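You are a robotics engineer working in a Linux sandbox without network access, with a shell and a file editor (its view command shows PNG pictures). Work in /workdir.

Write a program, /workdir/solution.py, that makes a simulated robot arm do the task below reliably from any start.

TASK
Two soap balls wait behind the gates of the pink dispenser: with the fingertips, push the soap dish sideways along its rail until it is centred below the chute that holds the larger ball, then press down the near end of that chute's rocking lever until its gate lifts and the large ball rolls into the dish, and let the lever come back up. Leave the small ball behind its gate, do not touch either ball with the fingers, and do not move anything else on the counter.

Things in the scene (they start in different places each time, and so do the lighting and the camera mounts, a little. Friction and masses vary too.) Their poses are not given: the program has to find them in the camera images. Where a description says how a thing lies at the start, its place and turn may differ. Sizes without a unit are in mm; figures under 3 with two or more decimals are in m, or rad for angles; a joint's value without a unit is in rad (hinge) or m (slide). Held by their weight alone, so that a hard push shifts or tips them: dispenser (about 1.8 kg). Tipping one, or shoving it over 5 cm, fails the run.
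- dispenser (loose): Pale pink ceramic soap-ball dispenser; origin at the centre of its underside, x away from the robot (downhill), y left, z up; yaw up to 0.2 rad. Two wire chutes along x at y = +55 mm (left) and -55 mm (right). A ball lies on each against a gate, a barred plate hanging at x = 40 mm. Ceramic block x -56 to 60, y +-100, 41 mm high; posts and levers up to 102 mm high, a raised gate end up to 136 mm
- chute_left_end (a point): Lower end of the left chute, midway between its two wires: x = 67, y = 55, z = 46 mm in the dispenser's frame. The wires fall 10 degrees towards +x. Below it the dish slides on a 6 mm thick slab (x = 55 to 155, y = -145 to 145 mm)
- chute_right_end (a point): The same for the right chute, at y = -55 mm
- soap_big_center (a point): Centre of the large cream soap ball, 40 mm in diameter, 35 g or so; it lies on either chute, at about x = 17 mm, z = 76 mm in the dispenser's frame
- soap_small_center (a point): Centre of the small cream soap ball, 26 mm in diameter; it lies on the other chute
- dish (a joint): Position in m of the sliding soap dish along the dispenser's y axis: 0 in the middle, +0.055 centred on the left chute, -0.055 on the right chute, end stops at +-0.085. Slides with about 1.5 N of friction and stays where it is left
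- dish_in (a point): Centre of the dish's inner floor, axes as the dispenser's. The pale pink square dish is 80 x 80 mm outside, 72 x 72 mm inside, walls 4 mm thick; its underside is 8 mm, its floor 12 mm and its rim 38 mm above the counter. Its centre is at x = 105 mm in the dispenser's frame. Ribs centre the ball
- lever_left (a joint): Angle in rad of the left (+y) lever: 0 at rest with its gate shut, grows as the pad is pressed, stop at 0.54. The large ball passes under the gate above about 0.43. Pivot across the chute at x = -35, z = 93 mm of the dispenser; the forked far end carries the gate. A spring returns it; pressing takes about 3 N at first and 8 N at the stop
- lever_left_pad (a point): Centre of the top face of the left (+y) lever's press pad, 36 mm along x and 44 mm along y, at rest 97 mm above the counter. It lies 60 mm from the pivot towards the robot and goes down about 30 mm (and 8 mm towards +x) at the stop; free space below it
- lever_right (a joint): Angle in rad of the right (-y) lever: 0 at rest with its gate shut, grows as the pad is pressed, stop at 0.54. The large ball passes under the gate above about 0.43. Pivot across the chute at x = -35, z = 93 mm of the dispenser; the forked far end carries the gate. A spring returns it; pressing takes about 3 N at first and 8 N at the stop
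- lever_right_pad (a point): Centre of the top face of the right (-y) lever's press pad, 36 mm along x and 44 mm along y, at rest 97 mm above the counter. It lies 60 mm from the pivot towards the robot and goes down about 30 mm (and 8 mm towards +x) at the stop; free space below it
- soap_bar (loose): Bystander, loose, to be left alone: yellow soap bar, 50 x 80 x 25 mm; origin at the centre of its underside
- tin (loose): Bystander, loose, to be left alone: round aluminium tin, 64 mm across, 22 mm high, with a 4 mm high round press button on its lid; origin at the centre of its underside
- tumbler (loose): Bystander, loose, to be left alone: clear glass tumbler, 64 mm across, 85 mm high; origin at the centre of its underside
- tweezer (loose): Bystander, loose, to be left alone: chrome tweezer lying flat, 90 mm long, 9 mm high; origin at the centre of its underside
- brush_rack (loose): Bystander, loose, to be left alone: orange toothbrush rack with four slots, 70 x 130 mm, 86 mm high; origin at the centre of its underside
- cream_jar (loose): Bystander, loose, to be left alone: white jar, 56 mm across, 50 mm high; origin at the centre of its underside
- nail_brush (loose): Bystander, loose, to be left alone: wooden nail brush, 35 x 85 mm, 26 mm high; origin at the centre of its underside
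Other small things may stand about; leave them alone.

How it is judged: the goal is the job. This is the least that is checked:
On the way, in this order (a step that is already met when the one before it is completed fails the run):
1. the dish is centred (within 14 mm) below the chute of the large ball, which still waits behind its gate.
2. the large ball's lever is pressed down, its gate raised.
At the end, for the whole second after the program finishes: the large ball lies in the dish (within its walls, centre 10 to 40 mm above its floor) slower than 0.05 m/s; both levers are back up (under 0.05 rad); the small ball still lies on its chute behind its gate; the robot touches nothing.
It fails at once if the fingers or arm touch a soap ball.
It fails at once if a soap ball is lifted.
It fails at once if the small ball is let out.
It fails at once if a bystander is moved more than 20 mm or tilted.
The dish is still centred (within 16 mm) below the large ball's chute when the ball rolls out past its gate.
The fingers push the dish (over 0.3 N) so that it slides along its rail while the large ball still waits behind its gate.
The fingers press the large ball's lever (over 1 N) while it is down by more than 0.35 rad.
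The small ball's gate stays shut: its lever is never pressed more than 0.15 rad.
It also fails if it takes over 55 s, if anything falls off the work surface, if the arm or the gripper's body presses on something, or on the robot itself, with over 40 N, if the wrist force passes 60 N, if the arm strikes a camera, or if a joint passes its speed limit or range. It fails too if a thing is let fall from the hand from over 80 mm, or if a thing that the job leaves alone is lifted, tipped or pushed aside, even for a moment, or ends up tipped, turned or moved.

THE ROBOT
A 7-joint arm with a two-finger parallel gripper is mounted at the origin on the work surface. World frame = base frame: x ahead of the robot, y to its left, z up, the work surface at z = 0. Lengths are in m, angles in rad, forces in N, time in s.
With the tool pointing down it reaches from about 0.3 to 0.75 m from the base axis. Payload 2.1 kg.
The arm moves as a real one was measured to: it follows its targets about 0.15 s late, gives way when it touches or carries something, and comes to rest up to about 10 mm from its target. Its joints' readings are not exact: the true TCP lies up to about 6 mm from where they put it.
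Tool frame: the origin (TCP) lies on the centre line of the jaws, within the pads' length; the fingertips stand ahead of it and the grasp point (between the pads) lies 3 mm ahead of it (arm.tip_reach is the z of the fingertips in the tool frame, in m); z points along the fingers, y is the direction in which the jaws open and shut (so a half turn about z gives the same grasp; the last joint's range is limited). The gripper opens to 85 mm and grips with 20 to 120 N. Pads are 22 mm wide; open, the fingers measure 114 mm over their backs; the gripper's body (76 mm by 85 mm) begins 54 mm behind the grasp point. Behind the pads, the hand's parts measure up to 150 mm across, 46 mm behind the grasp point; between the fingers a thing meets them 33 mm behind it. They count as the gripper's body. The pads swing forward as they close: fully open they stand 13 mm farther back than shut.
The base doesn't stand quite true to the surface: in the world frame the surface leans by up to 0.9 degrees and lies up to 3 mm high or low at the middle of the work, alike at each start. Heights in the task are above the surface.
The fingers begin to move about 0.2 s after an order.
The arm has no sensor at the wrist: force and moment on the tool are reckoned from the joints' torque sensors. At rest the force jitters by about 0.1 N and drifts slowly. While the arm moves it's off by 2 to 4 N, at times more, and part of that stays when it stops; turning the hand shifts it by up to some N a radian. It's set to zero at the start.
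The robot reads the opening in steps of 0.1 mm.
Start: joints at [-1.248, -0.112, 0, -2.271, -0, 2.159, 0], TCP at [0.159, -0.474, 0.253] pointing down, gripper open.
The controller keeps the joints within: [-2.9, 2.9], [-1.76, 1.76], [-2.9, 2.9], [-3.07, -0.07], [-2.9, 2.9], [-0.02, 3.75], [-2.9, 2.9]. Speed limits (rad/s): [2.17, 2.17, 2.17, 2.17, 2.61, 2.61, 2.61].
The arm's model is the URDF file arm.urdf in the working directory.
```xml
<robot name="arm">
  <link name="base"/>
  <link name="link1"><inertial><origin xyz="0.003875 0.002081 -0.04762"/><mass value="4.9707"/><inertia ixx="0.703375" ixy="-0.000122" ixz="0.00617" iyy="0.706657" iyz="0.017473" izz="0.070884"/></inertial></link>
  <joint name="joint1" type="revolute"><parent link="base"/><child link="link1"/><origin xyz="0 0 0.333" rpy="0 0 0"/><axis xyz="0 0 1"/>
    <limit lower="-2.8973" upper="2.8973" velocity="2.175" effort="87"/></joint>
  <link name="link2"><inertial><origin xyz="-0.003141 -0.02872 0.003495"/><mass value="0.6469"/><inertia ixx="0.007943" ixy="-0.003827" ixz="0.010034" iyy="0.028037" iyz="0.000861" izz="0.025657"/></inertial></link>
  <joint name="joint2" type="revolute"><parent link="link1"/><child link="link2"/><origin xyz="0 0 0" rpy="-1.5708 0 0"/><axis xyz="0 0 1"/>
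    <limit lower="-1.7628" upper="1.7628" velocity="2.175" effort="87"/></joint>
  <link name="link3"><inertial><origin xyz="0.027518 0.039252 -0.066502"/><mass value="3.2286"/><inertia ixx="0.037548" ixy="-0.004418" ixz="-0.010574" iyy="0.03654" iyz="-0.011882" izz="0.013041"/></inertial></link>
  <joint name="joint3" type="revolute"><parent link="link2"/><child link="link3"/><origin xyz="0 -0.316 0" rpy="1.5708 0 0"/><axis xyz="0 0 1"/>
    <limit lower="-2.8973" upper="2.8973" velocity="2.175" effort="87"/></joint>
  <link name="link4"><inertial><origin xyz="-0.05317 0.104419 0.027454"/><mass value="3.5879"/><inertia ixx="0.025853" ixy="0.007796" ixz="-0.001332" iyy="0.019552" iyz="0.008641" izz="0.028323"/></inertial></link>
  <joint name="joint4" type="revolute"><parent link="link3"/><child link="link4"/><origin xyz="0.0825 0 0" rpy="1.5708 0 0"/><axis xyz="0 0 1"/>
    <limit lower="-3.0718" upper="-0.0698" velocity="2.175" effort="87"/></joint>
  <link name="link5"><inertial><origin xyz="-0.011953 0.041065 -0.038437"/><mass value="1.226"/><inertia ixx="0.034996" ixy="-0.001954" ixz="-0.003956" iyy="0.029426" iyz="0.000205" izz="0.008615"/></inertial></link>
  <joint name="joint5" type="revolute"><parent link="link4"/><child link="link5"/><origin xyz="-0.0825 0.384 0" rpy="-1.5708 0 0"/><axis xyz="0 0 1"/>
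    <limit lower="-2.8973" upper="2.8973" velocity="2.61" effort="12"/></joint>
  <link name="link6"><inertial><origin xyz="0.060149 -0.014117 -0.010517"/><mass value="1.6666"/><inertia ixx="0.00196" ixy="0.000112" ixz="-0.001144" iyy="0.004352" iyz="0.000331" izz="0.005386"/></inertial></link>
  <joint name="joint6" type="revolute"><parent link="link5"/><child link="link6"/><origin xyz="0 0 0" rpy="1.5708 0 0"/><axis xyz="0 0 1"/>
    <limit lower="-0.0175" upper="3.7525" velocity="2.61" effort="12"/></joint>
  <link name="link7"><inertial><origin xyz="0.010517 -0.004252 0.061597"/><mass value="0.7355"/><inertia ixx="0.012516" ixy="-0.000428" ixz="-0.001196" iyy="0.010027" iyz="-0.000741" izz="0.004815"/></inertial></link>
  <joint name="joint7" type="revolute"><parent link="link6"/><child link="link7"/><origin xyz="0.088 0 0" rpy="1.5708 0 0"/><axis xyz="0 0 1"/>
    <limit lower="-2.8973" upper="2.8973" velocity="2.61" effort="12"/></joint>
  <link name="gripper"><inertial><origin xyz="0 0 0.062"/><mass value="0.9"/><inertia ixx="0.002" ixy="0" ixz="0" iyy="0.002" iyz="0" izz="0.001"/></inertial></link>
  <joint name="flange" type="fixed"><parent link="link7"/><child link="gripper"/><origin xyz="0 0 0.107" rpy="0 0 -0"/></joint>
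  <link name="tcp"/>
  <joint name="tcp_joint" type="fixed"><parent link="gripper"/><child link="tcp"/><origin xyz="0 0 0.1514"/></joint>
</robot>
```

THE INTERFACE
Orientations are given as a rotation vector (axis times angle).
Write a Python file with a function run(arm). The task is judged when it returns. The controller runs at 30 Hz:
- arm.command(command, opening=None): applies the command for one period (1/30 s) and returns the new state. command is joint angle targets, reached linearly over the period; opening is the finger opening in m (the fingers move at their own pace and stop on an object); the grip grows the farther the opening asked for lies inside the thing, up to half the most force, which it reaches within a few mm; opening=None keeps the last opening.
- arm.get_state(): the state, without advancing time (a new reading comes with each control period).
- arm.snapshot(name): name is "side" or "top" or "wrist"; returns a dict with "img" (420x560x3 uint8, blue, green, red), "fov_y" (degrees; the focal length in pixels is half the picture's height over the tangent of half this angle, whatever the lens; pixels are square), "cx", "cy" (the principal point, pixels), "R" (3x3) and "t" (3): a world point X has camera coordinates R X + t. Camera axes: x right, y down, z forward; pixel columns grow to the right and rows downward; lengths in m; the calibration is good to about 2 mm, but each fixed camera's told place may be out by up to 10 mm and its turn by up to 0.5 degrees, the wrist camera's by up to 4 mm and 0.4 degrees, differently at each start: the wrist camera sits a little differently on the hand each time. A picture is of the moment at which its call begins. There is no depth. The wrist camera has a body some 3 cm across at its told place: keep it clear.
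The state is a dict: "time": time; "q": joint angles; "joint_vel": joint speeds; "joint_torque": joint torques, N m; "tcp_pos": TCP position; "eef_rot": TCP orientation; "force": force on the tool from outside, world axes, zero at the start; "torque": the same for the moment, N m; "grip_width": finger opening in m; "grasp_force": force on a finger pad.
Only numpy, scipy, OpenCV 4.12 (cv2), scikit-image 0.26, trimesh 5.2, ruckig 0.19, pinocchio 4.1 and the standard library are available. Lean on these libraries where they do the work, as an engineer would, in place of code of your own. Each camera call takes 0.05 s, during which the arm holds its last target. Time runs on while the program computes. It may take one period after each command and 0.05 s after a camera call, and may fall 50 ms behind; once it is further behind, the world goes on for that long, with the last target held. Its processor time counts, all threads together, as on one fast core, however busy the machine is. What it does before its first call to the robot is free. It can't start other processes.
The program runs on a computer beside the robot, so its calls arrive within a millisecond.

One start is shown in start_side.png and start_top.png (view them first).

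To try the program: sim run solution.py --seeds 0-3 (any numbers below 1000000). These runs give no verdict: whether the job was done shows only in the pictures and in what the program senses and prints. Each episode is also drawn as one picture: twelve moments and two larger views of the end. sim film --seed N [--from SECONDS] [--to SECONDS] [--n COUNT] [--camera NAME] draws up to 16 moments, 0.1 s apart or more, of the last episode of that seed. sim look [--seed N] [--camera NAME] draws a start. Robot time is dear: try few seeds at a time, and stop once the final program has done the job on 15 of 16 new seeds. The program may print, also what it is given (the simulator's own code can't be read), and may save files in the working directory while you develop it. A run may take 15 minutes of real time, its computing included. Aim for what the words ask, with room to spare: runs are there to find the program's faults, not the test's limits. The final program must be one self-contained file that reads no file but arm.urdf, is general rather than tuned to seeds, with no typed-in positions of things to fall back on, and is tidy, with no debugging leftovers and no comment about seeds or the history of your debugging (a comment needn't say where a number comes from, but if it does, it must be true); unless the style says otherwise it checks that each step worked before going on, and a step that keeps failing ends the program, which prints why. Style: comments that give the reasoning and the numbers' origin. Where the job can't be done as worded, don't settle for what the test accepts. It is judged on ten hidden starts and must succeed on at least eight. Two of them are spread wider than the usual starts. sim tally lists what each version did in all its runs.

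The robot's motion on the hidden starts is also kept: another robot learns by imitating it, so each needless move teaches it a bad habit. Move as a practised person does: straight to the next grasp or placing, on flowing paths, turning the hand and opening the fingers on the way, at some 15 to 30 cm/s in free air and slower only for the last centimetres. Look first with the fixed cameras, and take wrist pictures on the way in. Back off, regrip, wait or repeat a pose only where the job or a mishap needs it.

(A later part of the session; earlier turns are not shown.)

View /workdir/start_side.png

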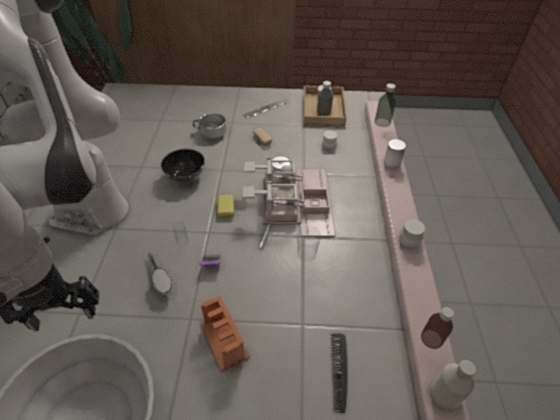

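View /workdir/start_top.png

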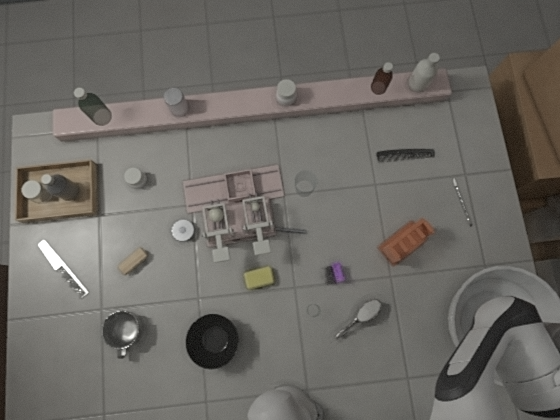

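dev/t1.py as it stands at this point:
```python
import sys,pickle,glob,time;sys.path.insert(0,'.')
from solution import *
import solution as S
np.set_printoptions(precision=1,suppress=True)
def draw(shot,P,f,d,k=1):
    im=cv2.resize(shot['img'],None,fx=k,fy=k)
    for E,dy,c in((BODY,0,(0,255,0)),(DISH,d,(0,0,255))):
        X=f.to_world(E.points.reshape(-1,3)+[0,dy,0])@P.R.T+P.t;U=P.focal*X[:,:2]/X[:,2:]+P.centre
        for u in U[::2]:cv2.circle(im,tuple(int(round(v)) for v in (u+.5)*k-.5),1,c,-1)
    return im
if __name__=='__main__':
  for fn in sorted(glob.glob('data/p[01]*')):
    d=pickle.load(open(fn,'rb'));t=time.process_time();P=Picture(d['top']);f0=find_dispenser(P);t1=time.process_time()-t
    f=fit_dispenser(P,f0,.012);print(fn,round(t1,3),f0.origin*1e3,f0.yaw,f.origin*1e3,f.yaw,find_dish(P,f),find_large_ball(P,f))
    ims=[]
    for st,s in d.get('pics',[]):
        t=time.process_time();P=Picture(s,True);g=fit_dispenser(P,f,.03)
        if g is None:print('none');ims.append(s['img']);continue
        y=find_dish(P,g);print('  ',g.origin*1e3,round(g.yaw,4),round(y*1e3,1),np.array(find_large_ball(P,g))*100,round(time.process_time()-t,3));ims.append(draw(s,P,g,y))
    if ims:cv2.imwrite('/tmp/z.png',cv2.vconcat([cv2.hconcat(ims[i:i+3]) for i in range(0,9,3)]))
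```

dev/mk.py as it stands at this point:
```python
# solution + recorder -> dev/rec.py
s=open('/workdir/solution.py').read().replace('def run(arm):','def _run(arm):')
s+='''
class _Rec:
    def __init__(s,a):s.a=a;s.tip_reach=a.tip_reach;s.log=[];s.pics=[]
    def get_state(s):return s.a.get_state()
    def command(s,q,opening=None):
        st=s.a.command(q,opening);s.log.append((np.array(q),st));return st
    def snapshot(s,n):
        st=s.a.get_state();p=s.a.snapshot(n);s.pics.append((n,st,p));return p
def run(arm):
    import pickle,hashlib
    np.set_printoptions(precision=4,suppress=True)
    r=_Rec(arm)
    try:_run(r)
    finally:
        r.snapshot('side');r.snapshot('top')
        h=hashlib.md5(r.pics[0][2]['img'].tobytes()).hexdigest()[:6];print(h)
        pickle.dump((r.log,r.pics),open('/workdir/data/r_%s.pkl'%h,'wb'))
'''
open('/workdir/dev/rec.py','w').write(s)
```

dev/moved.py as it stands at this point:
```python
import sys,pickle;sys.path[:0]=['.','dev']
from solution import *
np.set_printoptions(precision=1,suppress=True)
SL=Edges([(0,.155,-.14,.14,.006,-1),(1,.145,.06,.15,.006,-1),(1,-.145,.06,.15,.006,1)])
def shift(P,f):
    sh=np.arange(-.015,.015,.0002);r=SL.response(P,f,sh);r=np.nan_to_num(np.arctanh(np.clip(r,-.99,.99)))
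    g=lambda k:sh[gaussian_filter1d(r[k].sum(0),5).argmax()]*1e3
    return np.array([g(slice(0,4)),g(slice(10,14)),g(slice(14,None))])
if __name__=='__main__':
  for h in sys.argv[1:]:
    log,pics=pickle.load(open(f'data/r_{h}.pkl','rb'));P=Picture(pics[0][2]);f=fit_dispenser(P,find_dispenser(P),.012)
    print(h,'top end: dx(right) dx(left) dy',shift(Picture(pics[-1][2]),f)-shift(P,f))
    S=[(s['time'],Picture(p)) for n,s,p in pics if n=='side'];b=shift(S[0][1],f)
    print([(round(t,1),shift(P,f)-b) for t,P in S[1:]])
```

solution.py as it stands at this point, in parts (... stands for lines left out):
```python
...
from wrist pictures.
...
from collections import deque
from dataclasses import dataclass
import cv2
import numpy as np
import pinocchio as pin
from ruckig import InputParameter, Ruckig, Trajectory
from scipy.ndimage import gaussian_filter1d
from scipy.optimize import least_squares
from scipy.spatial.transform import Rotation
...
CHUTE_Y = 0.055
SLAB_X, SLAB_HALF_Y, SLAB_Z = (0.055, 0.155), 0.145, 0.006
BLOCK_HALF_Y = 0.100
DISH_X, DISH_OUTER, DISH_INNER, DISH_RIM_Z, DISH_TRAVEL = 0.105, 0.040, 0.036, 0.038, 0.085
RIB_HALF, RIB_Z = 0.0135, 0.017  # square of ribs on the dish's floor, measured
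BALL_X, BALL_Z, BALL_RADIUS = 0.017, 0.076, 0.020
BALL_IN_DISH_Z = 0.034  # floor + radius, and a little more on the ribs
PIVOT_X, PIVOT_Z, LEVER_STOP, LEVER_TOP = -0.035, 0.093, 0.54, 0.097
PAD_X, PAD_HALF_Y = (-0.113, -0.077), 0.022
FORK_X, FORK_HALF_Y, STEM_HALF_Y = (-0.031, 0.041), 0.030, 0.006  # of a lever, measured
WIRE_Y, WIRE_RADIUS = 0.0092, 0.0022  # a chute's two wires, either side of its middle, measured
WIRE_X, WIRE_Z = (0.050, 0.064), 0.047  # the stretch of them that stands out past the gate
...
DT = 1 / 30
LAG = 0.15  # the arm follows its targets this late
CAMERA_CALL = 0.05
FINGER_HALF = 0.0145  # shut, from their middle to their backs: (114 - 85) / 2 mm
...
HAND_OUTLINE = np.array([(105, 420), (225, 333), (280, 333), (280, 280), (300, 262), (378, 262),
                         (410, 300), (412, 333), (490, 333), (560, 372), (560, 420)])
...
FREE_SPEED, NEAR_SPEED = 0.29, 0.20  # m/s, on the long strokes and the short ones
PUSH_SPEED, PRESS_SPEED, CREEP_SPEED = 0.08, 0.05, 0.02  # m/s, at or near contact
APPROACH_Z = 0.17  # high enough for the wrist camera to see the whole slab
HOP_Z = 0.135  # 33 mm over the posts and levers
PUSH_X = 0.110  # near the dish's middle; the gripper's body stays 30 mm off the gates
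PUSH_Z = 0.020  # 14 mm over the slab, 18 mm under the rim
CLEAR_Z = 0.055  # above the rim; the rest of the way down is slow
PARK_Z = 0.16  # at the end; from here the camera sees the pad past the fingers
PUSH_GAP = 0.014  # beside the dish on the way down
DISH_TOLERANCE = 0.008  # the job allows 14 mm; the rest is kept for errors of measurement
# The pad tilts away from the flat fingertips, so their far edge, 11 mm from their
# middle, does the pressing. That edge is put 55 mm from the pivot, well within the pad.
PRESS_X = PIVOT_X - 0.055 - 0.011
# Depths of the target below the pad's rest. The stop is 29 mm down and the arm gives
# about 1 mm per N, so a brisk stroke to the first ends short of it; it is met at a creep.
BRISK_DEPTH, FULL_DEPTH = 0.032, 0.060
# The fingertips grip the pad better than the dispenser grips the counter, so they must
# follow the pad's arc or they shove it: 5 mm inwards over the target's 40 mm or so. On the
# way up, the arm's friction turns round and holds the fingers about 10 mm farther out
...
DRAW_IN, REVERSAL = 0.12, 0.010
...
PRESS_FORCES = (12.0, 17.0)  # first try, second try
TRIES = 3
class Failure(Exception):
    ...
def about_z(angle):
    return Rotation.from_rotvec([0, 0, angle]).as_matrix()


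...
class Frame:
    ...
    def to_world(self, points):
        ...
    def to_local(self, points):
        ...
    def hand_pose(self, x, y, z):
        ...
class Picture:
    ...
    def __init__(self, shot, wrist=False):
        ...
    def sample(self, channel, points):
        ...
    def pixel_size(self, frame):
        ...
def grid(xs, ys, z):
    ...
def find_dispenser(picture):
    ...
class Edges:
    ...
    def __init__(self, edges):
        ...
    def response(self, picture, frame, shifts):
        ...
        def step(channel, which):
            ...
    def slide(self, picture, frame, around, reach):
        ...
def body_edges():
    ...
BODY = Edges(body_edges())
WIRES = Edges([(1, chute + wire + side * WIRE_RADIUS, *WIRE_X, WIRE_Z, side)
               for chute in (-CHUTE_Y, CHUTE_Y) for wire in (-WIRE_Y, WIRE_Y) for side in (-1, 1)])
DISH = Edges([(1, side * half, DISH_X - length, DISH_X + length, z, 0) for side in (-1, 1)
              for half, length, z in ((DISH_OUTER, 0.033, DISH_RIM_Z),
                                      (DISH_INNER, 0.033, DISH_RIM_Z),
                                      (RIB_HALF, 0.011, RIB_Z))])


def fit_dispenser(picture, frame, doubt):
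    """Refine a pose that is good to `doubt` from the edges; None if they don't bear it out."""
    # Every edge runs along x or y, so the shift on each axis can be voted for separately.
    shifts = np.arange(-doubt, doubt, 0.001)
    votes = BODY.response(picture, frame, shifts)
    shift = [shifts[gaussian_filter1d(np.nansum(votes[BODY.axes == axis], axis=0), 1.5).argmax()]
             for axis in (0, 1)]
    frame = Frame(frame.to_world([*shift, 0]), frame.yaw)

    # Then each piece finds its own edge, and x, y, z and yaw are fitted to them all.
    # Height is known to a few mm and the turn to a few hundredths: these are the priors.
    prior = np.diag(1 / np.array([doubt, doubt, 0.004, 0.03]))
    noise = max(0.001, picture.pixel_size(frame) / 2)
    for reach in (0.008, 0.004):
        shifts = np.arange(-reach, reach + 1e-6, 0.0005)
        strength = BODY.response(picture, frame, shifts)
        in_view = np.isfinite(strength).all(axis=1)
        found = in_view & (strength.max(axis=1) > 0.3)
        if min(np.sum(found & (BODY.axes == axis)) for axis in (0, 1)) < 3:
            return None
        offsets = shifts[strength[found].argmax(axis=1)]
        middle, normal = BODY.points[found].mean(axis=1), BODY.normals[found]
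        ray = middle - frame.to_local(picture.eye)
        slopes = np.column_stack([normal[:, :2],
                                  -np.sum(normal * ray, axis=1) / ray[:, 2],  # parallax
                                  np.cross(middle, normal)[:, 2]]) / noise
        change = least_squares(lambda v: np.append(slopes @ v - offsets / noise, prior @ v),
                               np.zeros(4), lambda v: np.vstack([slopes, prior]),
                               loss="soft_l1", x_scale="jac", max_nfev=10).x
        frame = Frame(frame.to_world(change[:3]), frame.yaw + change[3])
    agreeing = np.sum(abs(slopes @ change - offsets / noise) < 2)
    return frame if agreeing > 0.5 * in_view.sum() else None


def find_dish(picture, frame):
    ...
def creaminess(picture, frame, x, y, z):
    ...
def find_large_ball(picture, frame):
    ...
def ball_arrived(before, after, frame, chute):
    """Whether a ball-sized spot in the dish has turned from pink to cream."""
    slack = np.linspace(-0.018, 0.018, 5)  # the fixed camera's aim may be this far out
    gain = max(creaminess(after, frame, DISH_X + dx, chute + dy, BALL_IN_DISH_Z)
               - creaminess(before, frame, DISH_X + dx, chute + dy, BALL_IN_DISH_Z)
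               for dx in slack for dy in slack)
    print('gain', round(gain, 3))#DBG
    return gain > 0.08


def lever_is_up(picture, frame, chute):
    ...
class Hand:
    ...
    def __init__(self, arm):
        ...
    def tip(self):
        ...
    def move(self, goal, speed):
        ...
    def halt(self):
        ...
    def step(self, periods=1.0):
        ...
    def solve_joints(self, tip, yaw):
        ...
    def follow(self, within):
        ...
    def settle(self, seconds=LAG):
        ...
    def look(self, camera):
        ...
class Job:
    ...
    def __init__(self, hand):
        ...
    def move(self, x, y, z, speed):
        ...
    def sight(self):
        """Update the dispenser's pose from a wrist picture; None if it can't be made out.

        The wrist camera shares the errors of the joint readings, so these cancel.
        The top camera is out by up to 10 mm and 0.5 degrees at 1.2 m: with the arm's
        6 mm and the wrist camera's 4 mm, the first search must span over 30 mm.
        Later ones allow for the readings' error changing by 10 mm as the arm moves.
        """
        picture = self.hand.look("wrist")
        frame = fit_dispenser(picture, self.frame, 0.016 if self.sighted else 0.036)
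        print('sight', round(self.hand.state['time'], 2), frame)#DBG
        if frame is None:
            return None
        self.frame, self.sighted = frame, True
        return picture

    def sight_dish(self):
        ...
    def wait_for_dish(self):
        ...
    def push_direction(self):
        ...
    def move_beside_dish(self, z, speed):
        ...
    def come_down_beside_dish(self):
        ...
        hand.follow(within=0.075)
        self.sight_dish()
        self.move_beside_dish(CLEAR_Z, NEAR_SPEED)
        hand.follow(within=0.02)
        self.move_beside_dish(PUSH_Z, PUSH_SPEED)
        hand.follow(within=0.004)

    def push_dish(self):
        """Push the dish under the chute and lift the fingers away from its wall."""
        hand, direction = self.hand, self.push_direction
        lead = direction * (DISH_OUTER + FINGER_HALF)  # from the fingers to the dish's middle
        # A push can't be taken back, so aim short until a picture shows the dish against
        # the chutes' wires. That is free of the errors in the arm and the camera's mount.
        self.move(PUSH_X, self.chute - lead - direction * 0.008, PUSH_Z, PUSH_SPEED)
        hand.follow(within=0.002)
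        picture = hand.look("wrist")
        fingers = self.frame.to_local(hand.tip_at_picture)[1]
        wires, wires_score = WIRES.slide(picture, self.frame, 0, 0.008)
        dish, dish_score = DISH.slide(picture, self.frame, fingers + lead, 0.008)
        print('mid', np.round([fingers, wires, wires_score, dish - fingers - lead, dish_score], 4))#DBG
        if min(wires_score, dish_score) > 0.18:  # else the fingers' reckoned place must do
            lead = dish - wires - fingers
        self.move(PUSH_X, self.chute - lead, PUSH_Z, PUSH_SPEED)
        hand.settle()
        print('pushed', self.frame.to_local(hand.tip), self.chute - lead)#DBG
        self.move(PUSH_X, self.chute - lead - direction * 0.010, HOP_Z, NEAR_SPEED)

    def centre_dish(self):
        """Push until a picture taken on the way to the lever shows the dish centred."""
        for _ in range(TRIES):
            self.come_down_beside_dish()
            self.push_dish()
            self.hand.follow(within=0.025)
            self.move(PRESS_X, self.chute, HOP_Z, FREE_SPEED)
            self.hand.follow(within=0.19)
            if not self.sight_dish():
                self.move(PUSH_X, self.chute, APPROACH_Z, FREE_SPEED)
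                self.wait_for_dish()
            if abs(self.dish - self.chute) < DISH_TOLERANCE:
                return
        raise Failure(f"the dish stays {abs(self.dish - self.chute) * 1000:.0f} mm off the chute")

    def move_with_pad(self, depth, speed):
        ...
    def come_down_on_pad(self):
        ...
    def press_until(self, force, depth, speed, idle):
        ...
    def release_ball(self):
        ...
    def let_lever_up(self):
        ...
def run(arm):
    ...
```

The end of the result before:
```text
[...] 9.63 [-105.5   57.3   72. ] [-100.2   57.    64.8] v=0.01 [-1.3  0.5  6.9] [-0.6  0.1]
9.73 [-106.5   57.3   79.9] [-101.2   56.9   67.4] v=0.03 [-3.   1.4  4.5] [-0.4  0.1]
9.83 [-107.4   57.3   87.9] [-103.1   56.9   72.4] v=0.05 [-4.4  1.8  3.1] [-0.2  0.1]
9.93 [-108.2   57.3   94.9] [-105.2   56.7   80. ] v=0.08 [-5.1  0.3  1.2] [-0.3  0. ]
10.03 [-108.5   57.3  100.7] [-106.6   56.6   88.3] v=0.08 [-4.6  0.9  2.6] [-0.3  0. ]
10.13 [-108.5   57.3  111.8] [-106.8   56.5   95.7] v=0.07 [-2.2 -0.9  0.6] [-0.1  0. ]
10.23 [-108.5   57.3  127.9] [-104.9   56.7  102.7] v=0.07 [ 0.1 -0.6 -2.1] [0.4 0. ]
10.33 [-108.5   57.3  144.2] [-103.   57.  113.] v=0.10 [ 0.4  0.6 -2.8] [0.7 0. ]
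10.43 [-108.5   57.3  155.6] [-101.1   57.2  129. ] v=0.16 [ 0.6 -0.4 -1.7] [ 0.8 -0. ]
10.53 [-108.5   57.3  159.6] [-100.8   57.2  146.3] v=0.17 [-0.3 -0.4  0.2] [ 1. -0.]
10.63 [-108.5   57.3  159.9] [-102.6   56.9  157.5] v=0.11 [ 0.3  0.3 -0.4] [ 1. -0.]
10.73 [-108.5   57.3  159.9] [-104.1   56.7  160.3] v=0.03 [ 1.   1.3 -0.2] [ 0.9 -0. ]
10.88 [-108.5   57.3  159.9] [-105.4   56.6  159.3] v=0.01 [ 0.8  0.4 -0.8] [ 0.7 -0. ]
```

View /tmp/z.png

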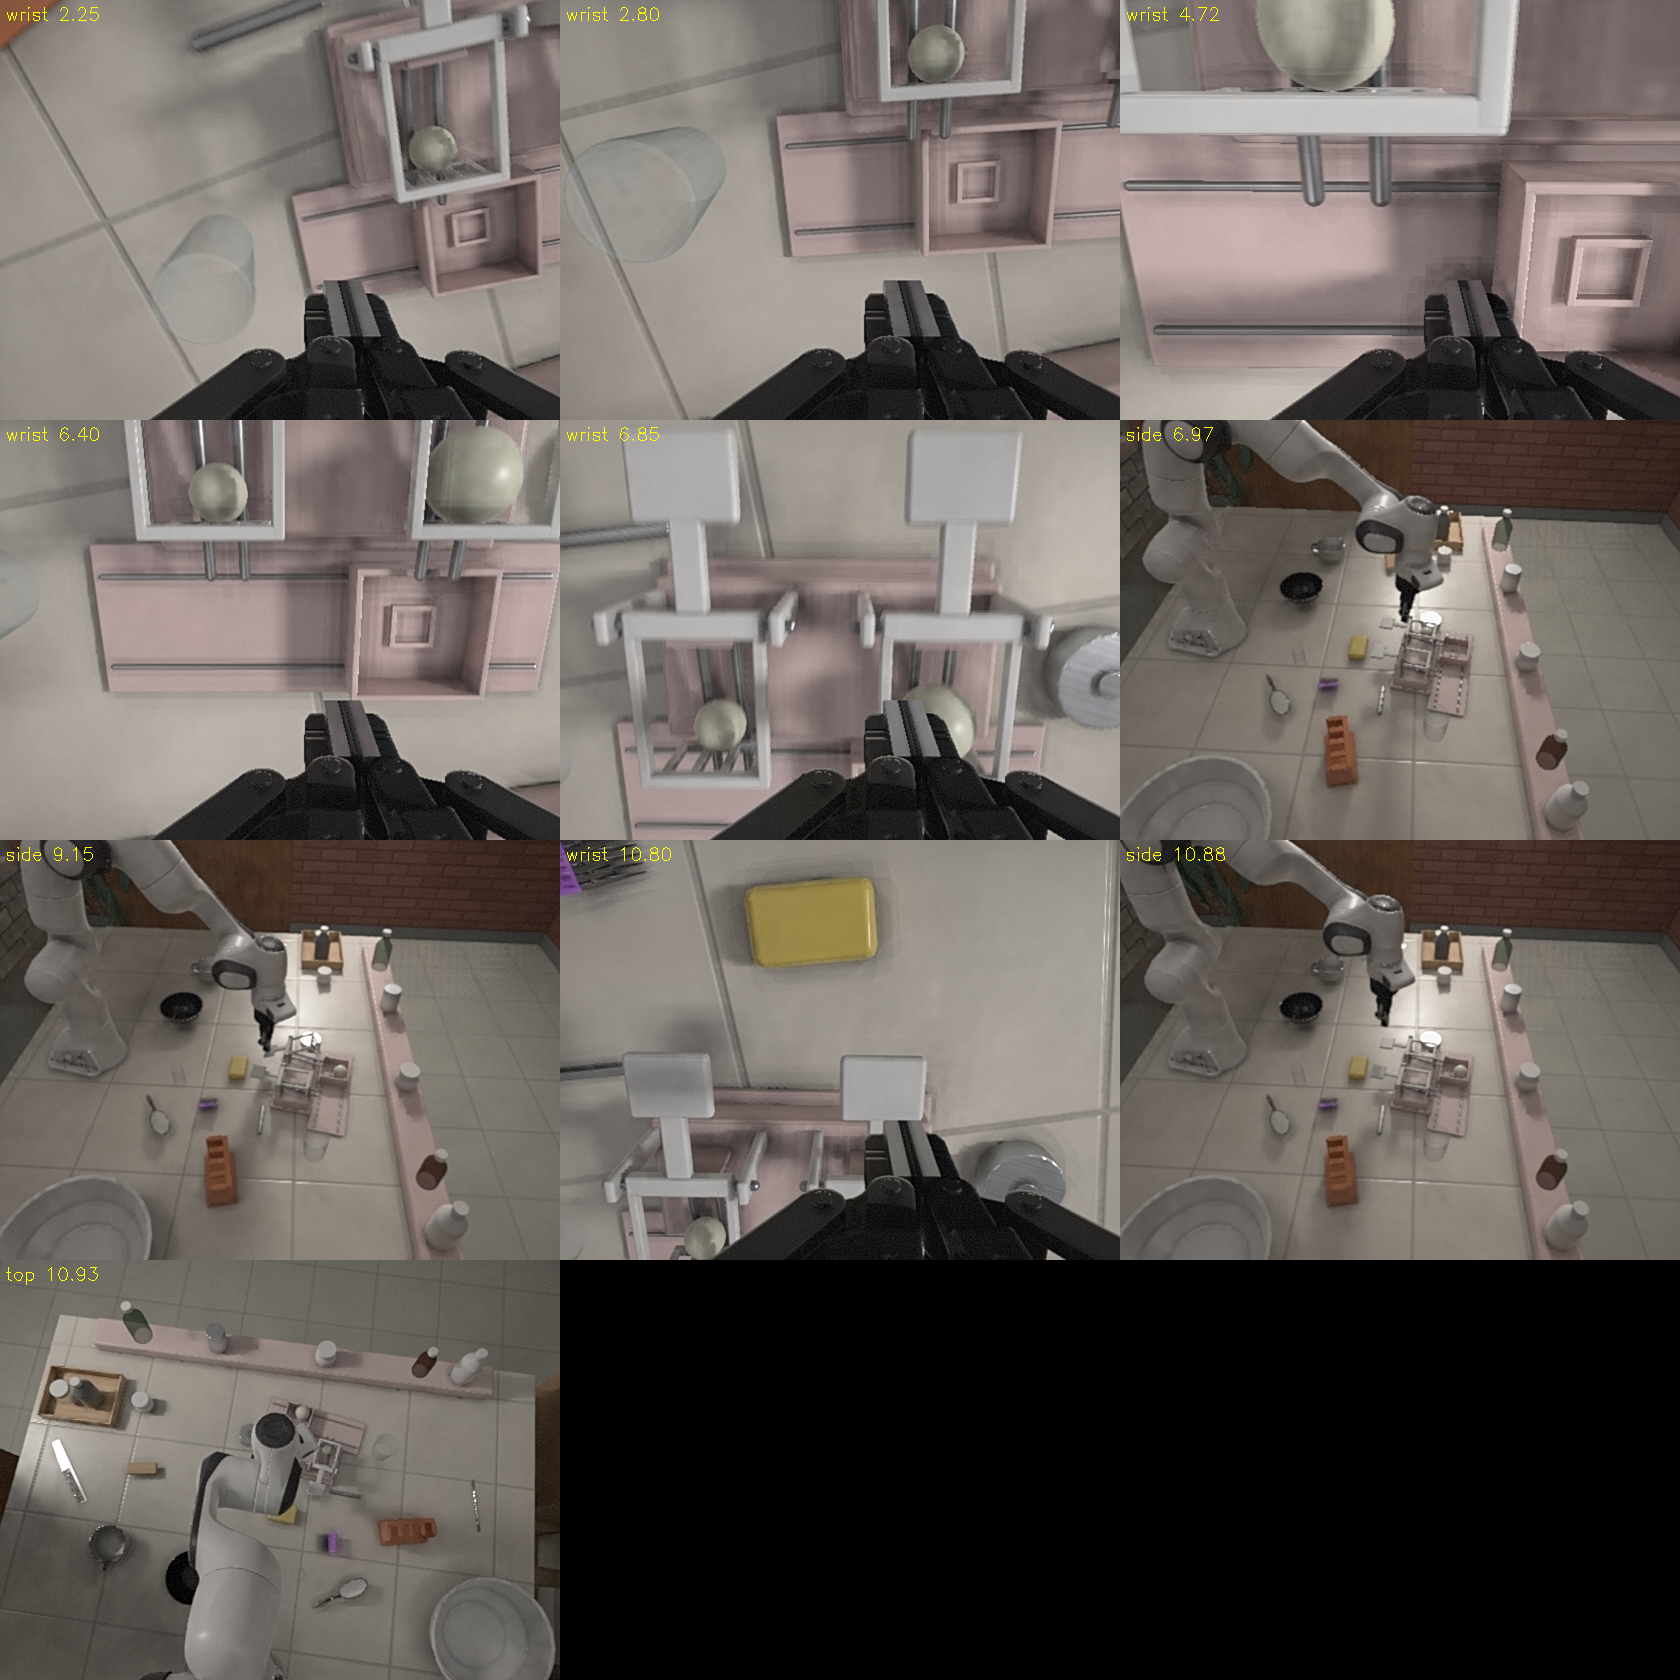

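```bash
cd /workdir; python3 - <<'E'
s=open('solution.py').read()
def rep(a,b):
    global s
    assert s.count(a)==1,(a,s.count(a));s=s.replace(a,b)
def between(a,b,new):
    global s
    i=s.index(a);j=s.index(b,i) if b else len(s);s=s[:i]+new+s[j:]
rep("return Rotation.from_rotvec([0, 0, angle]).as_matrix()","return pin.exp3(np.array([0.0, 0.0, angle]))")
between("    def push_dish","    def centre_dish",'''    def push_dish(self):
        """Push the dish under the chute and lift the fingers away from its wall."""
        hand, direction = self.hand, self.push_direction
        lead = direction * (DISH_OUTER + FINGER_HALF)  # from the fingers to the dish's middle

        def travel():
            return direction * (self.frame.to_local(hand.tip)[1] + lead - self.dish)

        # A push can't be taken back, so aim short until the dish is surely sliding and a
        # picture shows it against the chutes' wires. That comparison is free of the errors
        # in the arm's readings and the camera's mount.
        self.move(PUSH_X, self.chute - lead - direction * 0.006, PUSH_Z, PUSH_SPEED)
        while hand.strokes and travel() < 0.010:
            hand.step()
        picture = hand.look("wrist")
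        fingers = self.frame.to_local(hand.tip_at_picture)[1]
        wires, wires_score = WIRES.slide(picture, self.frame, 0, 0.008)
        dish, dish_score = DISH.slide(picture, self.frame, fingers + lead, 0.008)
        print('mid', np.round([fingers, wires, wires_score, dish - fingers - lead, dish_score], 4))#DBG
        if min(wires_score, dish_score) > 0.2:  # else the fingers' reckoned place must do
            lead = dish - wires - fingers
        self.move(PUSH_X, self.chute - lead, PUSH_Z, CREEP_SPEED)
        hand.follow(within=0)
        self.move(PUSH_X, self.chute - lead - direction * 0.010, HOP_Z, NEAR_SPEED)

''')
rep('''    slack = np.linspace(-0.018, 0.018, 5)  # the fixed camera's aim may be this far out
    gain = max(creaminess(after, frame, DISH_X + dx, chute + dy, BALL_IN_DISH_Z)
               - creaminess(before, frame, DISH_X + dx, chute + dy, BALL_IN_DISH_Z)
               for dx in slack for dy in slack)
''','''    # The camera's aim may be 20 mm out, and the ball tends to run on to the far wall.
    slack = np.linspace(-0.024, 0.024, 6)
    spots = [(DISH_X + 0.010 + dx, chute + dy, BALL_IN_DISH_Z) for dx in slack for dy in slack]
    gain = max(creaminess(after, frame, *spot) - creaminess(before, frame, *spot) for spot in spots)
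''')
rep("return gain > 0.08","return gain > 0.07  # half of what a ball gives")
rep("That edge is put 55 mm from the pivot, well within the pad.\nPRESS_X = PIVOT_X - 0.055 - 0.011","The pad lies 42 to 78 mm from the pivot. That edge is aimed\n# at 53 mm, as the descending arm hangs back by some 6 mm.\nPRESS_X = PIVOT_X - 0.053 - 0.011")
rep('''def fit_dispenser(picture, frame, doubt):
    """Refine a pose that is good to `doubt` from the edges; None if they don't bear it out."""
''','''def fit_dispenser(picture, frame, doubt, dish=None):
    """Refine a pose that is good to `doubt` from the edges; None if they don't bear it out."""
    middles = BODY.points.mean(axis=1)
    usable = np.ones(len(middles), bool)
    if dish is not None:  # seen from close by, its rim hides the slab's far edge
        usable = (middles[:, 0] < SLAB_X[1] - 0.001) | (abs(middles[:, 1] - dish) > 0.06)

''')
rep("votes = BODY.response(picture, frame, shifts)","votes = BODY.response(picture, frame, shifts) * usable[:, None]")
rep("in_view = np.isfinite(strength).all(axis=1)","in_view = usable & np.isfinite(strength).all(axis=1)")
rep("BODY.points[found].mean(axis=1), BODY","middles[found], BODY")
rep("0.016 if self.sighted else 0.036)","0.016 if self.sighted else 0.036, self.dish)")
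rep('''        hand.follow(within=0)
''','''        hand.follow(within=0)
        self.dish = self.chute  # until the next picture says otherwise
''')
open('solution.py','w').write(s)
E
cat > dev/replay.py <<'E'
import sys;sys.path[:0]=['.','dev']
from t1 import *
np.set_printoptions(precision=1,suppress=True)
for fn in sorted(glob.glob('data/r_*')):
    log,pics=pickle.load(open(fn,'rb'));W=[(s,Picture(p,True)) for n,s,p in pics if n=='wrist']
    P=Picture(pics[0][2]);f=fit_dispenser(P,find_dispenser(P),.012);d=find_dish(P,f);f.origin[2]=0;print(fn,f.origin*1e3,round(f.yaw,3),round(d*1e3,1))
    for dd in(None,d):
        g=f;o=[]
        for (s,P),db in zip(W[:2],(.036,.016)):
            k=fit_dispenser(P,g,db,dd);g=k or g;o.append(k and (k.to_world([.105,0,0])*1e3,round(float(k.yaw),3),round(float(find_dish(P,k))*1e3,1)))
        print('   ',o)
E
python3 dev/replay.py
```

```text
data/r_694a0c.pkl [531.6  44.4   0. ] -0.207 -23.5
    [(array([639.2,  23.3,   5.4]), -0.172, -24.2), (array([640.2,  23.5,   6.8]), -0.173, -24.2)]
    [(array([639.1,  23.3,   5.5]), -0.172, -24.2), (array([640.2,  23.5,   6.8]), -0.173, -24.2)]
data/r_6e3175.pkl [486.8 179.9   0. ] 0.184 1.0
    [(array([602.3, 184.4,   2.4]), 0.183, 3.8), (array([601.9, 184.5,   5.4]), 0.198, 1.7)]
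    [(array([602.5, 184.3,   2.5]), 0.182, 3.8), (array([602. , 184.4,   4.7]), 0.197, 2.4)]
data/r_87c119.pkl [592.4 -79.5   0. ] -0.185 -17.2
    [(array([ 698.2, -104.8,    2.7]), -0.197, -13.0), (array([ 695. , -101.4,    0.5]), -0.155, -16.5)]
    [(array([ 697.1, -101.8,   -1.2]), -0.174, -14.4), (array([ 694.8, -101.2,    0.2]), -0.151, -16.5)]
data/r_c6abb6.pkl [609.2 -76.8   0. ] 0.026 -1.8
    [(array([719.9, -73.6,   4.3]), 0.005, 3.8), (array([716.8, -71.8,   5.8]), 0.045, 1.0)]
    [(array([717.1, -71.8,   2.5]), 0.036, 2.4), (array([716. , -71.9,   5.1]), 0.052, 1.0)]
```

```bash
cd /workdir; mkdir -p data/looks; for s in $(seq 100 159); do p=$(sim look --seed $s --camera top | awk '{print $2}'); mv $p data/looks/$s.png; done; cat > dev/looks.py <<'E'
import sys;sys.path[:0]=['.','dev']
from t1 import *
import re
shot=dict(pickle.load(open('data/p0_694a0c.pkl','rb'))['top']);T=[];out=[]
for fn in sorted(glob.glob('data/looks/*')):
    shot['img']=cv2.imread(fn);P=Picture(shot);r=find_dispenser(P);f=fit_dispenser(P,r,.012);ok=f is not None;f=f or r
    c=find_large_ball(P,f);d=find_dish(P,f);dif=creaminess(P,f,BALL_X,.055,BALL_Z)-creaminess(P,f,BALL_X,-.055,BALL_Z)
    out.append((*f.origin,f.yaw,ok,abs(dif),d*np.sign(c)))
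    X=f.to_world([.03,0,0])@P.R.T+P.t;u,v=(P.focal*X[:2]/X[2]+P.centre).astype(int)
    im=cv2.resize(shot['img'],None,fx=1.5,fy=1.5)
    for p,col in(([.017,c,.076],(0,255,0)),([.105,d,.03],(0,0,255))):
        X=f.to_world(p)@P.R.T+P.t;cv2.circle(im,tuple(((P.focal*X[:2]/X[2]+P.centre+.5)*1.5).astype(int)),2,col,-1)
    u,v=int(u*1.5),int(v*1.5);T.append(im[v-85:v+85,u-90:u+90])
o=np.array(out);np.set_printoptions(precision=3);print(o.min(0),o.max(0),o[:,4].mean(),np.sort(o[:,6]),sep='\n')
cv2.imwrite('/tmp/z.png',cv2.vconcat([cv2.hconcat(T[i:i+10]) for i in range(0,60,10)]))
E
python3 dev/looks.py
```

View /tmp/z.png

```text
[ 0.499 -0.187 -0.019 -0.21   1.     0.034 -0.027]
[0.612 0.173 0.034 0.282 1.    0.057 0.026]
1.0
[-0.027 -0.026 -0.025 -0.023 -0.023 -0.022 -0.021 -0.021 -0.018 -0.016
 -0.016 -0.015 -0.014 -0.014 -0.013 -0.012 -0.011 -0.01  -0.01  -0.009
 -0.009 -0.007 -0.007 -0.007 -0.004 -0.004 -0.003 -0.001 -0.     0.001
  0.001  0.001  0.004  0.004  0.005  0.007  0.007  0.007  0.008  0.009
  0.009  0.01   0.011  0.012  0.012  0.012  0.014  0.015  0.016  0.016
  0.016  0.016  0.018  0.018  0.018  0.02   0.021  0.022  0.023  0.026]
```

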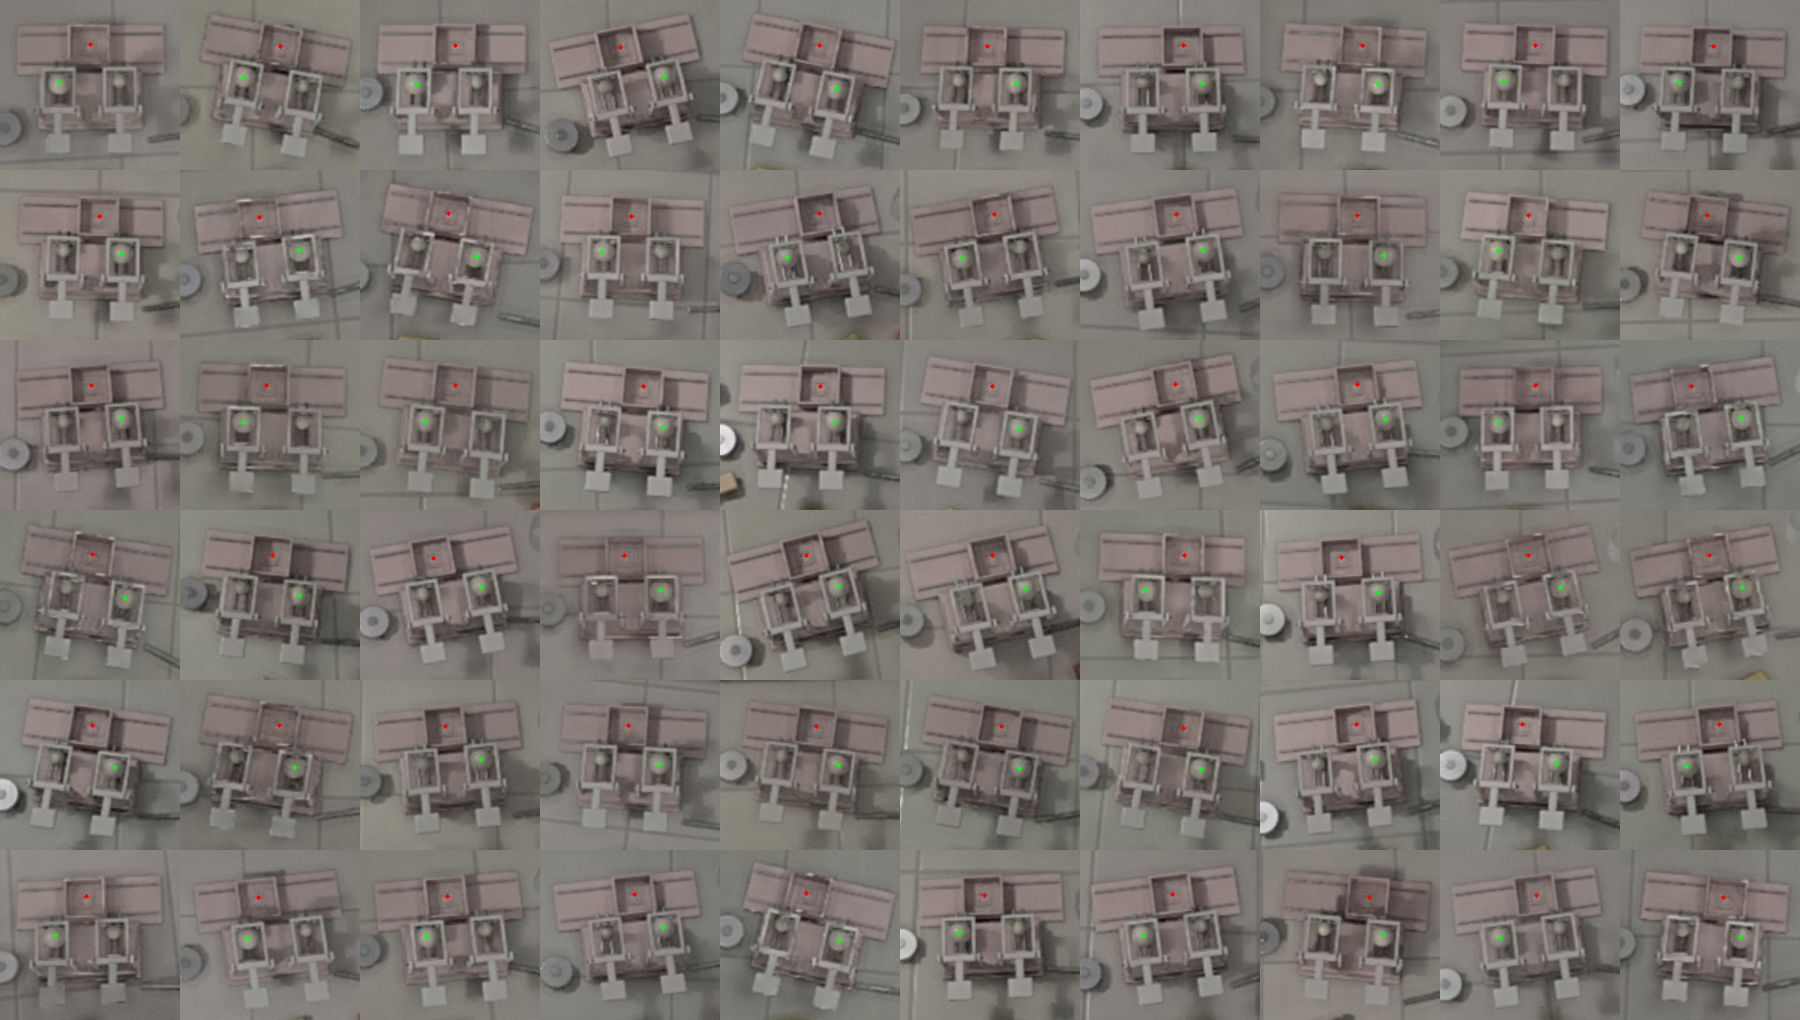

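```bash
cd /workdir; python3 dev/mk.py; sim run dev/rec.py --seeds 114,123,133,157 | tee /tmp/o.txt; cat > dev/moved.py <<'E'
import sys,pickle;sys.path[:0]=['.','dev']
from solution import *
np.set_printoptions(precision=1,suppress=True)
for h in sys.argv[1:]:
    log,pics=pickle.load(open(f'data/r_{h}.pkl','rb'));P=Picture(pics[0][2]);f=fit_dispenser(P,find_dispenser(P),.012);c=np.sign(find_large_ball(P,f));Q=Picture(pics[-1][2])
    sh=np.arange(-.012,.012,.0002)
    def g(P,e):return sh[gaussian_filter1d(np.nansum(np.arctanh(np.clip(Edges([e]).response(P,f,sh),-.99,.99)),0),5).argmax()]*1e3
    print(h,'dx other end, dx ball end, dy',np.array([g(Q,e)-g(P,e) for e in((0,.155,-c*.08,-c*.14,.006,-1),(0,.155,c*.115,c*.14,.006,-1),(1,-c*.145,.09,.15,.006,c))]),'maxF',max(s['force'][2] for q,s in log).round(1))
E
python3 dev/moved.py $(grep -E '^    [0-9a-f]{6}$' /tmp/o.txt)
```

```text
seed 114: ran (11.32 s)
  peaks (forces smoothed over 0.04 s; joint_speed as a share of its limit): {'wrist_N': 15.03, 'joint_speed': 0.52}
  printed:
    top Frame(origin=array([ 0.5271, -0.1764,  0.    ]), yaw=np.float64(0.06279348550117621)) 0.055 -0.02419999999999943
    sight 2.1 Frame(origin=array([ 0.5393, -0.1702, -0.0045]), yaw=np.float64(0.061916683897252155))
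     dish -0.0207
    sight 2.65 Frame(origin=array([ 0.5385, -0.1714, -0.0019]), yaw=np.float64(0.08264164013489482))
     dish -0.0235
    mid [-0.0654  0.0039  0.4855  0.0004  0.3637]
    sight 5.82 Frame(origin=array([ 0.5399, -0.1725, -0.0013]), yaw=np.float64(0.10206970152310199))
     dish 0.0577
    sight 6.3 Frame(origin=array([ 0.5405, -0.1689, -0.003 ]), yaw=np.float64(0.09628888303833973))
    pressed 8.2167 [-0.0976  0.0568  0.0685] [-0.094   0.055   0.0557] [-5.5277  7.2777 13.0052] 0.48679248609305903
    gain 0.172
    up 0.97 0.54
    Done: the large ball is in the dish and the lever is up.
    a57310
seed 123: ran (11.78 s)
  peaks (forces smoothed over 0.04 s; joint_speed as a share of its limit): {'wrist_N': 15.27, 'joint_speed': 0.48}
  printed:
    top Frame(origin=array([ 0.5349, -0.0644,  0.    ]), yaw=np.float64(-0.12255568087764672)) -0.055 -0.01509999999999935
    sight 2.57 Frame(origin=array([ 0.5337, -0.0775,  0.0043]), yaw=np.float64(-0.10548904518531367))
     dish -0.0123
    sight 3.12 Frame(origin=array([ 0.5335, -0.0779,  0.0052]), yaw=np.float64(-0.10555244490885358))
     dish -0.0123
    mid [0.0286 0.0025 0.7533 0.0025 0.487 ]
    sight 6.08 Frame(origin=array([ 0.5322, -0.0785,  0.0043]), yaw=np.float64(-0.10264480699715829))
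     dish -0.0529
    sight 6.53 Frame(origin=array([ 0.5312, -0.0753,  0.0011]), yaw=np.float64(-0.10653184536632003))
    pressed 8.65 [-0.0963 -0.0541  0.0648] [-0.0936 -0.055   0.0517] [-3.4428  1.0542 14.804 ] -0.18663150771055348
    gain 0.18
    up 0.99 0.53
    Done: the large ball is in the dish and the lever is up.
    50e9aa
seed 133: ran (12.42 s)
  peaks (forces smoothed over 0.04 s; joint_speed as a share of its limit): {'wrist_N': 13.52, 'joint_speed': 0.54}
  printed:
    top Frame(origin=array([ 0.618 , -0.0262,  0.    ]), yaw=np.float64(0.01796541154833243)) -0.055 0.015000000000000915
    sight 2.97 Frame(origin=array([ 0.6078, -0.0342,  0.0051]), yaw=np.float64(0.04501887766628793))
     dish 0.0094
    sight 3.52 Frame(origin=array([ 0.6088, -0.0346,  0.0031]), yaw=np.float64(0.049903796098662176))
     dish 0.008
    mid [0.049  0.0032 0.2665 0.0039 0.4274]
    sight 6.55 Frame(origin=array([ 0.6067, -0.0365,  0.0039]), yaw=np.float64(0.04491680653684041))
     dish -0.0557
    sight 7.0 Frame(origin=array([ 0.6049, -0.034 ,  0.0017]), yaw=np.float64(0.04303509579250094))
    pressed 9.25 [-0.0963 -0.0531  0.063 ] [-0.0932 -0.055   0.049 ] [-3.9594  1.1079 16.9045] 3.0607877422425815
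    gain 0.148
    up 0.89 0.23
    Done: the large ball is in the dish and the lever is up.
    8f1155
seed 157: ran (11.82 s)
  peaks (forces smoothed over 0.04 s; joint_speed as a share of its limit): {'wrist_N': 16.17, 'joint_speed': 0.54}
  printed:
    top Frame(origin=array([ 0.5788, -0.0591,  0.    ]), yaw=np.float64(-0.12810320633197303)) -0.055 -0.024899999999999436
    sight 2.67 Frame(origin=array([ 0.5879, -0.055 ,  0.0019]), yaw=np.float64(-0.10612179856025276))
     dish -0.0207
    sight 3.22 Frame(origin=array([ 0.5888, -0.0555,  0.0034]), yaw=np.float64(-0.10622607379086435))
     dish -0.0214
    mid [0.02   0.0018 0.7076 0.0004 0.5876]
    sight 6.12 Frame(origin=array([ 0.5892, -0.0571,  0.0028]), yaw=np.float64(-0.11991874218275622))
     dish -0.0522
    sight 6.57 Frame(origin=array([ 0.5892, -0.0548, -0.0026]), yaw=np.float64(-0.12891848659153365))
    pressed 8.6833 [-0.0979 -0.055   0.0686] [-0.0936 -0.055   0.0517] [-2.9486  3.3578 14.2249] 1.869493395836006
    gain 0.181
    up 0.83 0.34
    Done: the large ball is in the dish and the lever is up.
    24bbee
seed 114 drawn, picture: /workdir/pics/film_14_114.png
seed 123 drawn, picture: /workdir/pics/film_14_123.png
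seed 133 drawn, picture: /workdir/pics/film_14_133.png
seed 157 drawn, picture: /workdir/pics/film_14_157.png
4 run
a57310 dx other end, dx ball end, dy [2.4 1.  0.2] maxF 13.1
50e9aa dx other end, dx ball end, dy [ 0.  -0.6  0. ] maxF 14.8
8f1155 dx other end, dx ball end, dy [0.8 1.6 1.6] maxF 16.9
24bbee dx other end, dx ball end, dy [ 4.4  2.2 -1.4] maxF 16.0
```

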